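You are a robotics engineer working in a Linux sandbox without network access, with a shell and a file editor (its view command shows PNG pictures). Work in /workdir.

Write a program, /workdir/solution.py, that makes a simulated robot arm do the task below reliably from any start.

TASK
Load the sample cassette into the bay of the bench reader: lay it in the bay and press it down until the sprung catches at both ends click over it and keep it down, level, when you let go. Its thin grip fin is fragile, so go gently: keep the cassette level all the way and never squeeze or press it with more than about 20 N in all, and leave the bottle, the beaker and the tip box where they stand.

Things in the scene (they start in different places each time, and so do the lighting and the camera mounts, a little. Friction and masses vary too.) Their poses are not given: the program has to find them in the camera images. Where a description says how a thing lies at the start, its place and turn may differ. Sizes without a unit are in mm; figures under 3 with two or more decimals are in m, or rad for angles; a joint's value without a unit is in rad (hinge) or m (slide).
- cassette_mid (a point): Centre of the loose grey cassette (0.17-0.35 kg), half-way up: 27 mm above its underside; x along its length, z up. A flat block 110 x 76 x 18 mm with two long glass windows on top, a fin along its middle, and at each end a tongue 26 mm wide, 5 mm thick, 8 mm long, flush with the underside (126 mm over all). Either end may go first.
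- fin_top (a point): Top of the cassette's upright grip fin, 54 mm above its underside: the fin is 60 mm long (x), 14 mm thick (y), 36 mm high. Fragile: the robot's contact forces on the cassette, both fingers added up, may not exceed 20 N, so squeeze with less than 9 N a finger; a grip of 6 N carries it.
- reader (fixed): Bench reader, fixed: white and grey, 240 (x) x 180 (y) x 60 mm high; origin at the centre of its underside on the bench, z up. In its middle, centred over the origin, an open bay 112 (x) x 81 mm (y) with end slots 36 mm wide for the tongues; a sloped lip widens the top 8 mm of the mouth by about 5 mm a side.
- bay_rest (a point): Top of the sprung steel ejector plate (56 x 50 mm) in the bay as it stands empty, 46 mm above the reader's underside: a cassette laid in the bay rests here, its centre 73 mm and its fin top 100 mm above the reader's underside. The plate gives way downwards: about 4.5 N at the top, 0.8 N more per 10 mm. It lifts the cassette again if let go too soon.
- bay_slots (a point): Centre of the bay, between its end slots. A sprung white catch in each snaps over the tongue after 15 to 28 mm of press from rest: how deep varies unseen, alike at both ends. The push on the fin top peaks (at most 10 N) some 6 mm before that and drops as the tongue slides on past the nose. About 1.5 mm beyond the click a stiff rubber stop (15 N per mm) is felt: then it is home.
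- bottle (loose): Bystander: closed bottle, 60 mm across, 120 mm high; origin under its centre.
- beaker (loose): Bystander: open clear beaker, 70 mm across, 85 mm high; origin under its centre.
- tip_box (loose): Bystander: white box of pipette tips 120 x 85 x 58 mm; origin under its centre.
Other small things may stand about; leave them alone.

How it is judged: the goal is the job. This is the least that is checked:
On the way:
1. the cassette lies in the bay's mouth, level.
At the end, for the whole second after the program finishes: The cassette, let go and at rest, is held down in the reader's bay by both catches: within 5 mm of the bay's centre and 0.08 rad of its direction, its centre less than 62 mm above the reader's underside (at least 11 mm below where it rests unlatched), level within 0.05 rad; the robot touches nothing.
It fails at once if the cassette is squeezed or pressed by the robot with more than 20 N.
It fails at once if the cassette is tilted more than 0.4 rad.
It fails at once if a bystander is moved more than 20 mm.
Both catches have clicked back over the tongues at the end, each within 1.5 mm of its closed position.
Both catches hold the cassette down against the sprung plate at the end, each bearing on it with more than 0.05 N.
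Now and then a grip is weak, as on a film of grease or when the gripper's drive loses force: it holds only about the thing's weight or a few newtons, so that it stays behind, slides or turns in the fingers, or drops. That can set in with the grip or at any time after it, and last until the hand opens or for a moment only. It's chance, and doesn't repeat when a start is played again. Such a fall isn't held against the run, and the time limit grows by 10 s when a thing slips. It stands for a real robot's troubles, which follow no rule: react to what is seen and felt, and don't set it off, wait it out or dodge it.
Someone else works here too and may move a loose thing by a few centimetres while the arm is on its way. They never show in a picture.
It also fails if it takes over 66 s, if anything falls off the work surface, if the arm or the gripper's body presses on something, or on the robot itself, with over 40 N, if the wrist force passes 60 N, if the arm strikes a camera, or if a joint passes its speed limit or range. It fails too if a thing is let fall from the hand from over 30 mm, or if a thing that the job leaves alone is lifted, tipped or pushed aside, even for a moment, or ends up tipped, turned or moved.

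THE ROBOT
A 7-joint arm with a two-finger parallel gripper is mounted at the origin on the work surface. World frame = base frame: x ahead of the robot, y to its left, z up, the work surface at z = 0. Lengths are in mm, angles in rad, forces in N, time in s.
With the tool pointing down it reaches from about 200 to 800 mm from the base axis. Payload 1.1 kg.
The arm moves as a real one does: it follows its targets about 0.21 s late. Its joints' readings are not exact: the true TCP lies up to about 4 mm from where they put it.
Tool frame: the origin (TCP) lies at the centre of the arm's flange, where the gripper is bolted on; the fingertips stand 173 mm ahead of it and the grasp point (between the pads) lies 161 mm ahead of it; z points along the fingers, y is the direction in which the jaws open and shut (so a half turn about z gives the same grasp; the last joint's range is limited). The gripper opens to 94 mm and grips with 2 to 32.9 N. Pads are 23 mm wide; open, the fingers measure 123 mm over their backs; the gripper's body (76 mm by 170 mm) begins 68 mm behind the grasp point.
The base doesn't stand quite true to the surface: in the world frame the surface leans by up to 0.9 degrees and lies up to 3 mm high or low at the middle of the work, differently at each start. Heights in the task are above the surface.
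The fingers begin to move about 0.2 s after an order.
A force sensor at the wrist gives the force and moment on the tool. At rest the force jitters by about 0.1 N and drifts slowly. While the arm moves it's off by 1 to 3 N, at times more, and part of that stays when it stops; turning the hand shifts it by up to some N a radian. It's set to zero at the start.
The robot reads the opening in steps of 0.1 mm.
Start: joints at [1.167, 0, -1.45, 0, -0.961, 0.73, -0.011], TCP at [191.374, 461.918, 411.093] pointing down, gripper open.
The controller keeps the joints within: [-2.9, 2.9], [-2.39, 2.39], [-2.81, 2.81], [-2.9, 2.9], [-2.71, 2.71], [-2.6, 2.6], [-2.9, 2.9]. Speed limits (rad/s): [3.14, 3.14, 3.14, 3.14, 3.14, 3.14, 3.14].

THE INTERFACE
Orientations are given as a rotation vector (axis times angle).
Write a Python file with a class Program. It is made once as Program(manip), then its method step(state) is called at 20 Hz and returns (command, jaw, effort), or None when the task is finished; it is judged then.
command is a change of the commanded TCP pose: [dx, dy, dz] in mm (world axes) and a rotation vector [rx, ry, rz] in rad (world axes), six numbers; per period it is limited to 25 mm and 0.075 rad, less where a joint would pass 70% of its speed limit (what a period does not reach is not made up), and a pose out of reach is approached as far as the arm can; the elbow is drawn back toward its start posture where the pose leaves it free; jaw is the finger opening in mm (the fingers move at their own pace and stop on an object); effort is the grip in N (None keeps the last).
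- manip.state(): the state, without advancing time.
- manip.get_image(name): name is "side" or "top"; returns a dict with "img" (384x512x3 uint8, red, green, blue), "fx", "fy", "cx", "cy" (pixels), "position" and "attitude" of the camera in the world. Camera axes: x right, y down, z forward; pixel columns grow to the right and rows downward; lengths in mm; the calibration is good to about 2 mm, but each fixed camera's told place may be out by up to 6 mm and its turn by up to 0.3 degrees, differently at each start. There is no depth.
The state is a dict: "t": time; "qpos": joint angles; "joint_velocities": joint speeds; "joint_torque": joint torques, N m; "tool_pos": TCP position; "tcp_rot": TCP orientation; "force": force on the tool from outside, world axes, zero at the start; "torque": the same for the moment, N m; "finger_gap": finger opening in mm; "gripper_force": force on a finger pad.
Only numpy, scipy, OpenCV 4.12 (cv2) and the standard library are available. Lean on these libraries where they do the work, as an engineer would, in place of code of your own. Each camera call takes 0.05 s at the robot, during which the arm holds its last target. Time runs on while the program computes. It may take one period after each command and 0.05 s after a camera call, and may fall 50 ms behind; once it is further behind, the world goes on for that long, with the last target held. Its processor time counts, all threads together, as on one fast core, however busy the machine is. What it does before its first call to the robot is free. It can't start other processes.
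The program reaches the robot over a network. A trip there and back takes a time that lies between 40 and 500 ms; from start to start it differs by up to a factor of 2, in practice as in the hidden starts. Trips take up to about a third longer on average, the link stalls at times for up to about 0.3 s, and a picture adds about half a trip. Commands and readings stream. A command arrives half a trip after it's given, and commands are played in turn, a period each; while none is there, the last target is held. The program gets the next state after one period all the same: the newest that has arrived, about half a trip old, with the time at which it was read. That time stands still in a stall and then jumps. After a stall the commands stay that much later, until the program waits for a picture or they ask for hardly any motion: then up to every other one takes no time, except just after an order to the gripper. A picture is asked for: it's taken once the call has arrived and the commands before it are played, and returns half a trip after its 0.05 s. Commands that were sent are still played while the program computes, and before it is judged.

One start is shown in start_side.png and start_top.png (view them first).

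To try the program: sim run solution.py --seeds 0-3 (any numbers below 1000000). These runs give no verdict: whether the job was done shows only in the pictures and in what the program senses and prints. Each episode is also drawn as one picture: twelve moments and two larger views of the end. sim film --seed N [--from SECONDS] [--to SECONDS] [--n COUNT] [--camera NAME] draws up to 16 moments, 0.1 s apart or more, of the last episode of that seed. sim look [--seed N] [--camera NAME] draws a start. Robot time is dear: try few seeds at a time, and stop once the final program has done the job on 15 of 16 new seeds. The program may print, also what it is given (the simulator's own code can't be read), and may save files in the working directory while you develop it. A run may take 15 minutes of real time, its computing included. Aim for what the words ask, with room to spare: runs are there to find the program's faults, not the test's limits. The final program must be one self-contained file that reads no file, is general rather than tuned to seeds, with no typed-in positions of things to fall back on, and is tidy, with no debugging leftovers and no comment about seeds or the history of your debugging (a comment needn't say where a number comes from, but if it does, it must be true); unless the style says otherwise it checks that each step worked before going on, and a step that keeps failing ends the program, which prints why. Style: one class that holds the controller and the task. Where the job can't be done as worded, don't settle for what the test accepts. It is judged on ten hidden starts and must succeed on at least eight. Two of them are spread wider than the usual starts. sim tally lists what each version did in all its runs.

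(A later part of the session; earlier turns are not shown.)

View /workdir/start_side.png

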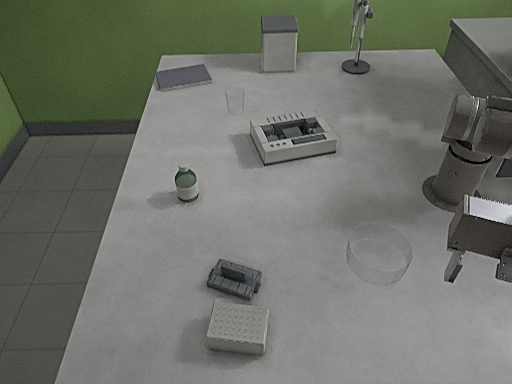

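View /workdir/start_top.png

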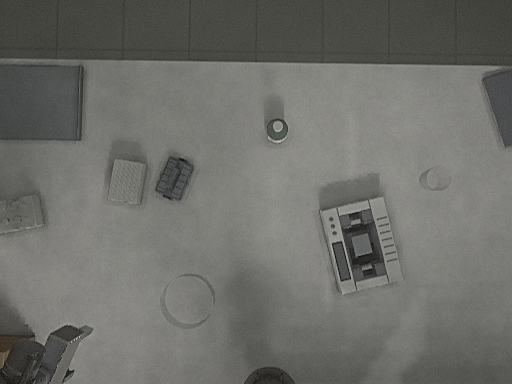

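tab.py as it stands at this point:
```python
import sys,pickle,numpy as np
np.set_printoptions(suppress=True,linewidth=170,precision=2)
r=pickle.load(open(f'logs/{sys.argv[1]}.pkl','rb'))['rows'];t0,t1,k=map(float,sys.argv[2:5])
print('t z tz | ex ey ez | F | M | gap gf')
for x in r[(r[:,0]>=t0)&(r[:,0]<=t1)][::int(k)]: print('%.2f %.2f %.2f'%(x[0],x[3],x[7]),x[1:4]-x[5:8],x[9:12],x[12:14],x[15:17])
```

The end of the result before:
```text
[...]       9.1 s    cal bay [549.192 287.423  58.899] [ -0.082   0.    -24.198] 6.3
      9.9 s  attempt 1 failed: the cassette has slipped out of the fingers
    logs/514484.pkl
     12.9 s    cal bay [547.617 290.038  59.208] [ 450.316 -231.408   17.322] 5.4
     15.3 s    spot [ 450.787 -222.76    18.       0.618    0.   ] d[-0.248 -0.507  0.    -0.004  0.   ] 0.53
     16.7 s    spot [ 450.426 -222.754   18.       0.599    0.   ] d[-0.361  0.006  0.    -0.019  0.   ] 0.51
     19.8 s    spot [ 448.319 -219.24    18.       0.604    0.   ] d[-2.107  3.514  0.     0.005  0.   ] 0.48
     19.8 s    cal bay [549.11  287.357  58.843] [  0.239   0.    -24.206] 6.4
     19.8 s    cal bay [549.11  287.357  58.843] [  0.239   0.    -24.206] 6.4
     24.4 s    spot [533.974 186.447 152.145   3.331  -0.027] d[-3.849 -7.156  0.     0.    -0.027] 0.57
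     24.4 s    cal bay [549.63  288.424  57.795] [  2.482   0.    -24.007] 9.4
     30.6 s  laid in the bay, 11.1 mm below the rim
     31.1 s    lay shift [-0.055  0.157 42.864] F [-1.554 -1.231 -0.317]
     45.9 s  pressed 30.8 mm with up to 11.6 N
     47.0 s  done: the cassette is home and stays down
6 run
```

```bash
cd /workdir; python3 show.py 503477,514484 7 34; sim film --seed 9 --from 8.6 --to 11 --n 8; python3 tab.py 514484 8.3 10.2 2
```

View /workdir/b.png

View /workdir/a.png

```text
picture: /workdir/pics/part_0_9.png
t z tz | ex ey ez | F | M | gap gf
8.31 41.14 40.29 [0.58 0.01 0.86] [ 0.08 -2.25 -0.46] [-0.17 -0.14] [15.37  0.46]
8.43 41.12 40.29 [0.54 0.08 0.84] [-0.87 -1.31 -0.27] [-0.13 -0.04] [14.1   5.96]
8.52 41.11 40.29 [0.52 0.08 0.83] [-0.64 -1.17 -0.29] [-0.13 -0.03] [14.1   5.96]
8.62 41.11 40.29 [0.51 0.09 0.83] [-0.71 -1.2   0.06] [-0.06 -0.07] [13.99  6.  ]
8.72 41.10 40.29 [0.52 0.1  0.81] [-0.86 -0.87 -0.09] [-0.06 -0.06] [13.99  6.  ]
9.06 41.11 40.74 [0.51 0.09 0.37] [-0.94 -0.88 -0.25] [-0.06 -0.07] [13.99  6.  ]
9.22 41.13 44.36 [ 0.54  0.09 -3.23] [-1.01 -1.07 -0.05] [-0.06 -0.07] [13.99  6.  ]
9.30 41.12 51.39 [  0.52   0.08 -10.27] [-0.94 -1.2   0.03] [-0.06 -0.07] [13.99  6.  ]
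9.41 41.11 61.46 [  0.53   0.1  -20.35] [-0.64 -0.9  -0.04] [-0.05 -0.07] [13.99  6.  ]
9.52 41.15 74.04 [  0.46   0.12 -32.89] [-0.41 -1.72 -0.66] [-0.17 -0.18] [13.99  6.  ]
9.61 41.89 88.43 [ -2.71   1.79 -46.54] [-1.59 -1.22 -1.02] [-0.16 -0.14] [14.2  6. ]
9.71 49.39 103.86 [ -4.22   2.62 -54.48] [-0.51 -1.32 -1.08] [-0.03 -0.02] [14.1  6. ]
9.81 62.71 119.51 [ -2.81   1.88 -56.8 ] [-1.04 -1.68 -0.81] [0.09 0.08] [13.89  6.  ]
9.92 79.44 127.94 [ -0.47   0.63 -48.51] [-0.05 -1.76  0.88] [-0. -0.] [2.76 0.  ]
10.01 93.89 134.10 [  0.24   0.23 -40.22] [-0.75 -0.13 -1.46] [0.   0.01] [0.53 0.  ]
10.12 110.62 145.36 [  0.53   0.09 -34.74] [-1.35 -1.44 -0.1 ] [0.01 0.02] [0.53 0.  ]
```

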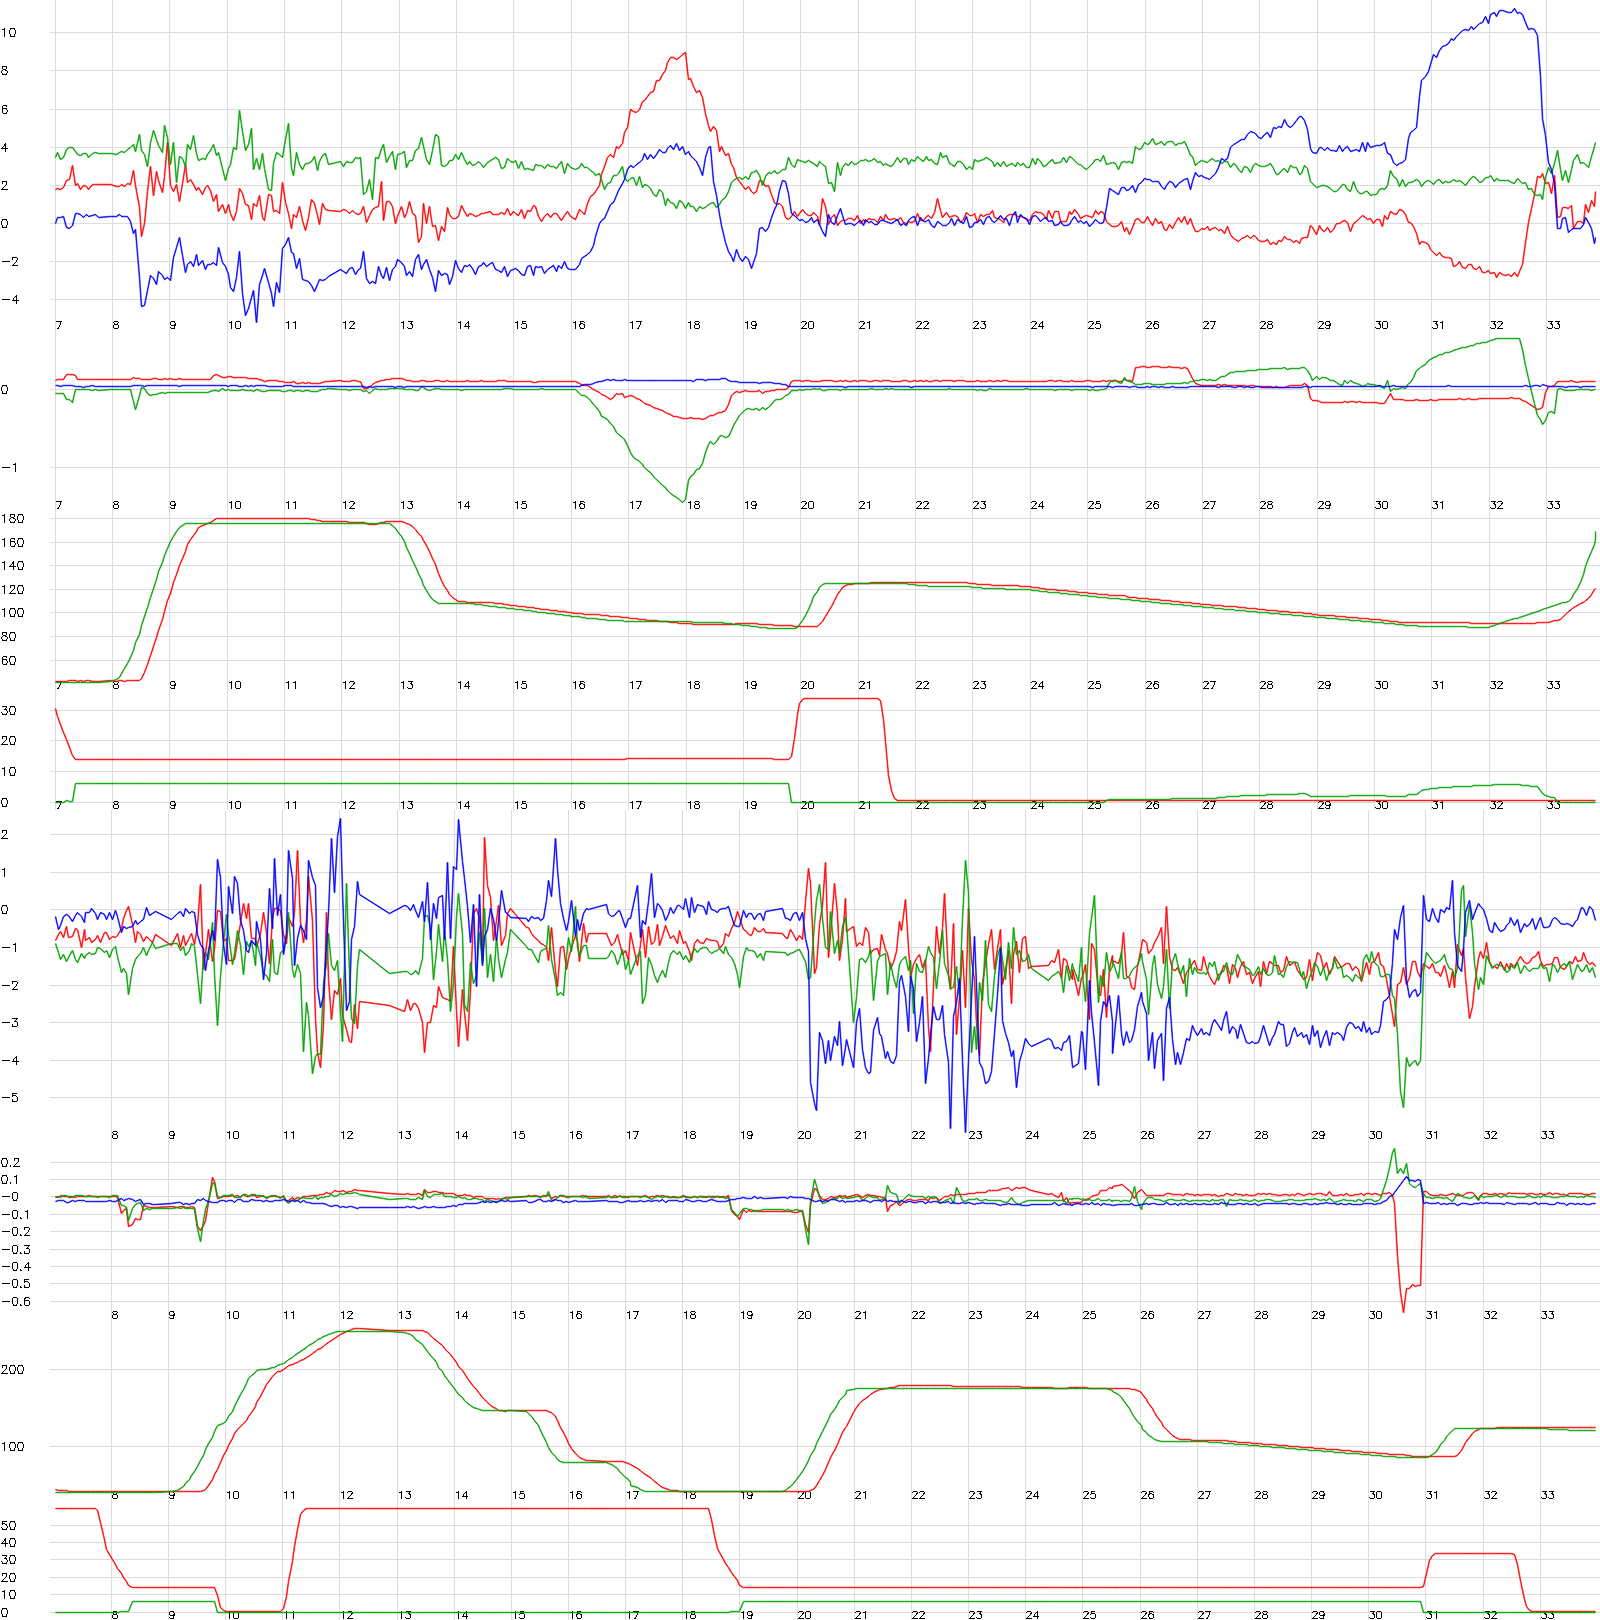

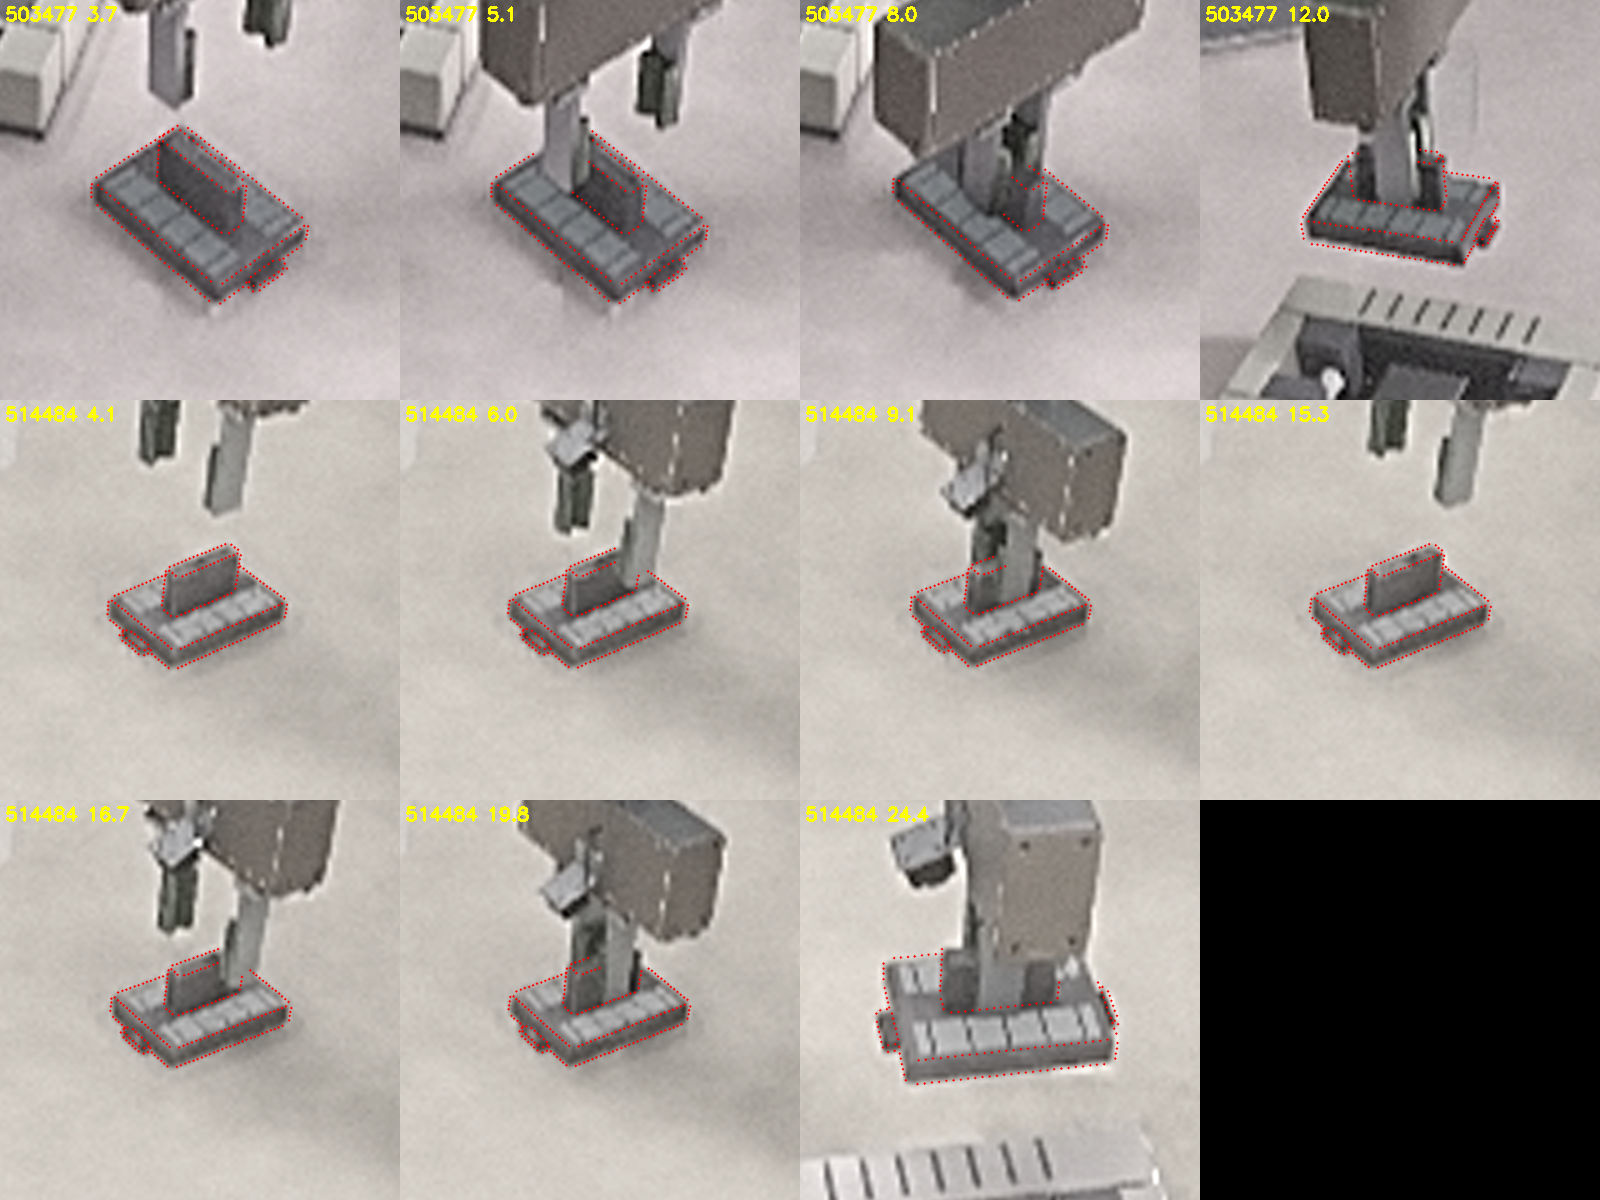

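```bash
cd /workdir; cat solution.py devtail.py > exp.py; cat >> exp.py <<'E'
_B2 = Program
class Program(_B2):
    def dump(self): pass
    def lay(self, bay, offset):
        base = self.target.copy(); last = self.shots[-1][2]; ref = last[:3] - self.hand()[:3]
        print("first", ref, self.hand()[:4] - self.target, self.state["qpos"])
        for d in [(0,0,0),(-40,0,0),(0,0,0),(30,0,0),(0,0,0),(0,0,40),(0,0,0),(0,-40,0),(0,0,0),(0,-60,0),(0,-60,-30)]:
            yield from self.move(base + np.r_[d, 0], 130, 400)
            yield from self.hold(0.2)
            p = yield from _Base.spot(self, np.r_[self.target[:3] + ref, last[3], 0], 4, [(0, 0)], (0, 1, 4))
            print(d, p[:3] - self.hand()[:3], round(p[4], 3), self.hand()[:4] - self.target, Rotation.from_rotvec(self.state["tcp_rot"]).as_matrix()[:, 2])
        self.task = iter(())
        yield np.zeros(4)
E
sim run exp.py --seeds 4 | grep -v drawn; python3 tab.py 503477 10.5 20 5
```

```text
seed 4: ran (29.75 s, 0.27 s of it while the program computed)
  peaks (forces smoothed over 0.04 s; joint_speed as a share of its limit): {'wrist_N': 3.49, 'joint_speed': 0.25}
  printed:
      0.3 s    cal bay [683.36  -91.731  58.371] [502.292  97.465  18.345] 3.7
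      3.7 s    spot [504.218  97.779  18.     -0.871   0.   ] d[-0.004 -0.047  0.    -0.004  0.   ] 0.51
      5.1 s    spot [504.271  97.739  18.     -0.872   0.   ] d[ 0.053 -0.04   0.    -0.001  0.   ] 0.48
      7.9 s    spot [501.921  93.302  18.     -0.905   0.   ] d[-2.351 -4.437  0.    -0.033  0.   ] 0.43
      7.9 s    cal bay [686.837 -88.111  58.42 ] [ -1.301   0.    -23.441] 5.8
      7.9 s    cal bay [686.837 -88.111  58.42 ] [ -1.301   0.    -23.441] 5.8
     11.9 s    spot [ 698.696 -161.208  152.157    2.842   -0.067] d[ 6.103  5.606 -0.     0.    -0.067] 0.49
     11.9 s    cal bay [688.655 -93.118  59.052] [ -7.766   0.    -23.901] 11.6
    first [  5.124   0.952 -25.381] [0.026 0.645 1.194 0.   ] [-0.237  0.637 -0.878  0.    -0.696  0.931  0.062]
    (0, 0, 0) [  5.236  -0.711 -26.499] -0.061 [ 0.529  0.304  1.118 -0.   ] [ 0.001 -0.    -1.   ]
    (-40, 0, 0) [  4.616  -0.435 -26.127] -0.052 [ 0.26   0.397  0.746 -0.   ] [-0.  0. -1.]
    (0, 0, 0) [  5.264  -0.513 -26.285] -0.067 [ 0.176  0.415  0.903 -0.   ] [ 0.  0. -1.]
    (30, 0, 0) [  4.62   -0.556 -26.556] -0.057 [ 0.342  0.336  1.175 -0.   ] [ 0.001 -0.    -1.   ]
    (0, 0, 0) [  5.273  -0.074 -26.097] -0.065 [ 0.153 -0.021  0.716 -0.   ] [-0.    -0.001 -1.   ]
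    (0, 0, 40) [  3.846  -0.512 -25.771] -0.044 [-0.316  0.569  0.39  -0.   ] [-0.002  0.001 -1.   ]
    (0, 0, 0) [  5.089  -0.558 -26.369] -0.058 [ 0.543  0.384  0.987 -0.   ] [ 0.001  0.    -1.   ]
    (0, -40, 0) [  4.164  -0.242 -26.196] -0.044 [0.228 0.524 0.815 0.   ] [ 0.  0. -1.]
    (0, 0, 0) [  5.226  -0.37  -26.158] -0.065 [ 0.23   0.362  0.777 -0.   ] [ 0.  0. -1.]
    (0, -60, 0) [  4.152   0.102 -26.241] -0.042 [0.254 0.549 0.859 0.   ] [ 0.  0. -1.]
    (0, -60, -30) [  4.474  -0.65  -26.569] -0.045 [ 0.569  0.35   1.188 -0.   ] [ 0.001 -0.    -1.   ]
1 run
t z tz | ex ey ez | F | M | gap gf
10.52 180.48 176.34 [-48.75  70.2    4.13] [ 0.91  3.38 -5.18] [ 0.13 -0.01] [13.99  6.  ]
10.77 180.46 176.34 [-44.76  65.45   4.11] [ 1.48  1.72 -3.69] [ 0.11 -0.01] [13.99  6.  ]
11.02 180.52 176.34 [-34.05  51.2    4.17] [ 1.11  4.42 -1.1 ] [ 0.09 -0.02] [13.99  6.  ]
11.27 180.19 176.34 [-17.91  28.92   3.85] [ 0.86  3.1  -1.85] [ 0.07 -0.02] [13.99  6.  ]
11.52 179.49 176.34 [-3.37  8.36  3.15] [ 1.07  3.52 -3.59] [ 0.07 -0.03] [13.99  6.  ]
11.77 177.82 176.34 [-0.43  1.68  1.47] [ 0.68  3.1  -2.77] [0.1 0. ] [13.99  6.  ]
12.18 177.30 176.34 [  2.15 -13.74   0.96] [ 0.69  3.19 -2.33] [ 0.11 -0.  ] [13.99  6.  ]
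12.43 175.86 176.34 [  6.66 -42.21  -0.48] [ 0.04  1.69 -2.89] [ 0.01 -0.01] [13.99  6.  ]
12.68 176.61 176.34 [  5.62 -34.27   0.27] [ 2.21  3.95 -2.72] [ 0.11 -0.  ] [13.99  6.  ]
12.93 177.51 172.21 [ 1.85 -8.04  5.3 ] [-0.03  2.84 -2.29] [0.14 0.01] [13.99  6.  ]
13.18 174.84 150.46 [ 0.59 -0.18 24.38] [ 1.17  3.28 -2.53] [ 0.11 -0.01] [13.99  6.  ]
13.43 161.94 123.27 [-0.79  0.29 38.66] [ 1.05  4.03 -2.17] [0.11 0.02] [13.99  6.  ]
13.68 133.56 108.20 [-0.02  0.33 25.36] [-0.89  4.58 -2.45] [0.11 0.01] [13.99  6.  ]
13.93 112.83 107.73 [-0.2   0.43  5.1 ] [ 0.23  3.28 -2.81] [ 0.1  -0.01] [13.99  6.  ]
14.18 109.28 107.73 [0.35 0.39 1.55] [ 0.34  3.09 -2.25] [ 0.11 -0.  ] [13.99  6.  ]
14.43 108.84 106.83 [0.54 0.36 2.01] [ 0.51  3.1  -2.21] [0.11 0.  ] [13.99  6.  ]
14.68 108.39 105.33 [0.83 0.32 3.05] [ 0.47  3.44 -2.42] [ 0.1 -0. ] [13.99  6.  ]
14.93 106.49 103.83 [0.44 0.38 2.66] [ 0.41  3.25 -2.5 ] [0.1 0. ] [13.99  6.  ]
15.18 105.17 102.33 [0.49 0.35 2.84] [ 0.25  2.83 -2.75] [0.09 0.  ] [13.99  6.  ]
15.43 103.67 100.83 [0.41 0.37 2.84] [ 0.34  3.02 -2.3 ] [ 0.1 -0. ] [13.99  6.  ]
15.68 102.14 99.33 [0.3  0.38 2.81] [ 0.49  2.97 -2.19] [ 0.1  -0.01] [13.99  6.  ]
15.93 100.62 97.83 [0.2  0.41 2.79] [ 0.61  3.13 -2.36] [0.1 0. ] [13.99  6.  ]
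16.18 99.28 96.33 [0.24 0.39 2.95] [ 0.6   3.13 -1.85] [ 0.06 -0.08] [13.99  6.  ]
16.43 98.50 94.90 [0.51 0.34 3.61] [ 1.67  2.53 -0.68] [-0.02 -0.23] [13.99  6.  ]
16.68 97.39 93.86 [0.65 0.33 3.53] [3.63 2.14 1.  ] [-0.13 -0.44] [13.99  6.01]
16.93 96.17 93.17 [0.53 0.09 3.  ] [4.76 2.43 2.31] [-0.1  -0.65] [13.99  6.02]
17.18 94.81 92.82 [0.44 0.07 1.99] [5.99 2.47 3.19] [-0.14 -0.93] [14.1  6. ]
17.43 93.57 92.63 [0.29 0.15 0.95] [6.92 1.5  3.39] [-0.24 -1.11] [14.1  6. ]
17.68 92.37 92.50 [-0.03  0.43 -0.13] [8.43 1.32 3.94] [-0.32 -1.3 ] [14.1  6. ]
17.93 91.14 92.44 [-0.44  0.82 -1.3 ] [8.89 1.11 4.04] [-0.38 -1.44] [14.1  6. ]
18.18 90.39 92.30 [-0.8   0.88 -1.91] [6.84 0.62 3.24] [-0.38 -1.03] [14.1   6.01]
18.43 89.91 92.05 [-0.82  0.84 -2.14] [4.8  1.05 4.06] [-0.34 -0.67] [14.1  6. ]
18.68 90.11 91.38 [-0.83  0.86 -1.28] [ 3.57  1.35 -1.02] [-0.27 -0.62] [14.1   5.99]
18.93 90.83 89.96 [-1.16  0.95  0.87] [ 2.18  2.39 -1.8 ] [-0.05 -0.34] [14.1   5.97]
19.18 90.92 88.46 [-1.12  0.97  2.46] [ 1.58  2.7  -2.08] [-0.03 -0.26] [14.1   5.97]
19.43 89.91 87.19 [-0.72  0.87  2.72] [ 1.96  2.66 -0.22] [-0.03 -0.23] [14.1   5.98]
19.68 89.45 86.97 [-0.2   0.81  2.48] [0.89 2.81 2.26] [-0.01 -0.13] [13.99  5.99]
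19.93 88.52 87.74 [0.1  0.78 0.78] [0.36 3.33 0.28] [ 0.12 -0.01] [28.73  0.  ]
```

```bash
cd /workdir; python3 - <<'E'
import pickle,numpy as np
for n,bz in (('503477',58.96),('500911',60.33),('541946',59.55),('478104',59.47),('529499',60.88),('514484',57.8),('507204',61.46),('498479',58.5),('495083',58.77)):
    r=pickle.load(open(f'logs/{n}.pkl','rb'))['rows']
    m=(r[:,15]<1)&(r[:,16]>.2)&(r[:,0]>20);i=np.argmax(m);p=r[m]
    k=np.argmin(p[:,3]);pre=p[:k][p[:k,3]>p[k,3]+3]
    print(n,'z err %.1f'%(r[i,3]-52-bz),'travel %.1f'%(r[i,3]-p[:,3].min()),'catch peak %.1f'%(2*pre[:,16].max()),'r %.0f'%np.hypot(*r[i,1:3]), 'max dt %.2f'%np.diff(r[i:,0]).max())
E
```

```text
503477 z err 4.4 travel 23.9 catch peak 5.3 r 698 max dt 0.24
500911 z err 0.7 travel 27.1 catch peak 4.9 r 474 max dt 0.06
541946 z err 3.9 travel 19.1 catch peak 4.7 r 560 max dt 0.12
478104 z err 3.6 travel 26.6 catch peak 5.5 r 470 max dt 0.12
529499 z err 0.7 travel 26.7 catch peak 6.0 r 463 max dt 0.23
514484 z err 1.1 travel 29.1 catch peak 5.2 r 621 max dt 0.07
507204 z err -0.3 travel 23.1 catch peak 4.8 r 587 max dt 0.58
498479 z err 0.2 travel 28.3 catch peak 4.8 r 576 max dt 0.42
495083 z err -0.1 travel 23.6 catch peak 5.0 r 593 max dt 0.41
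```

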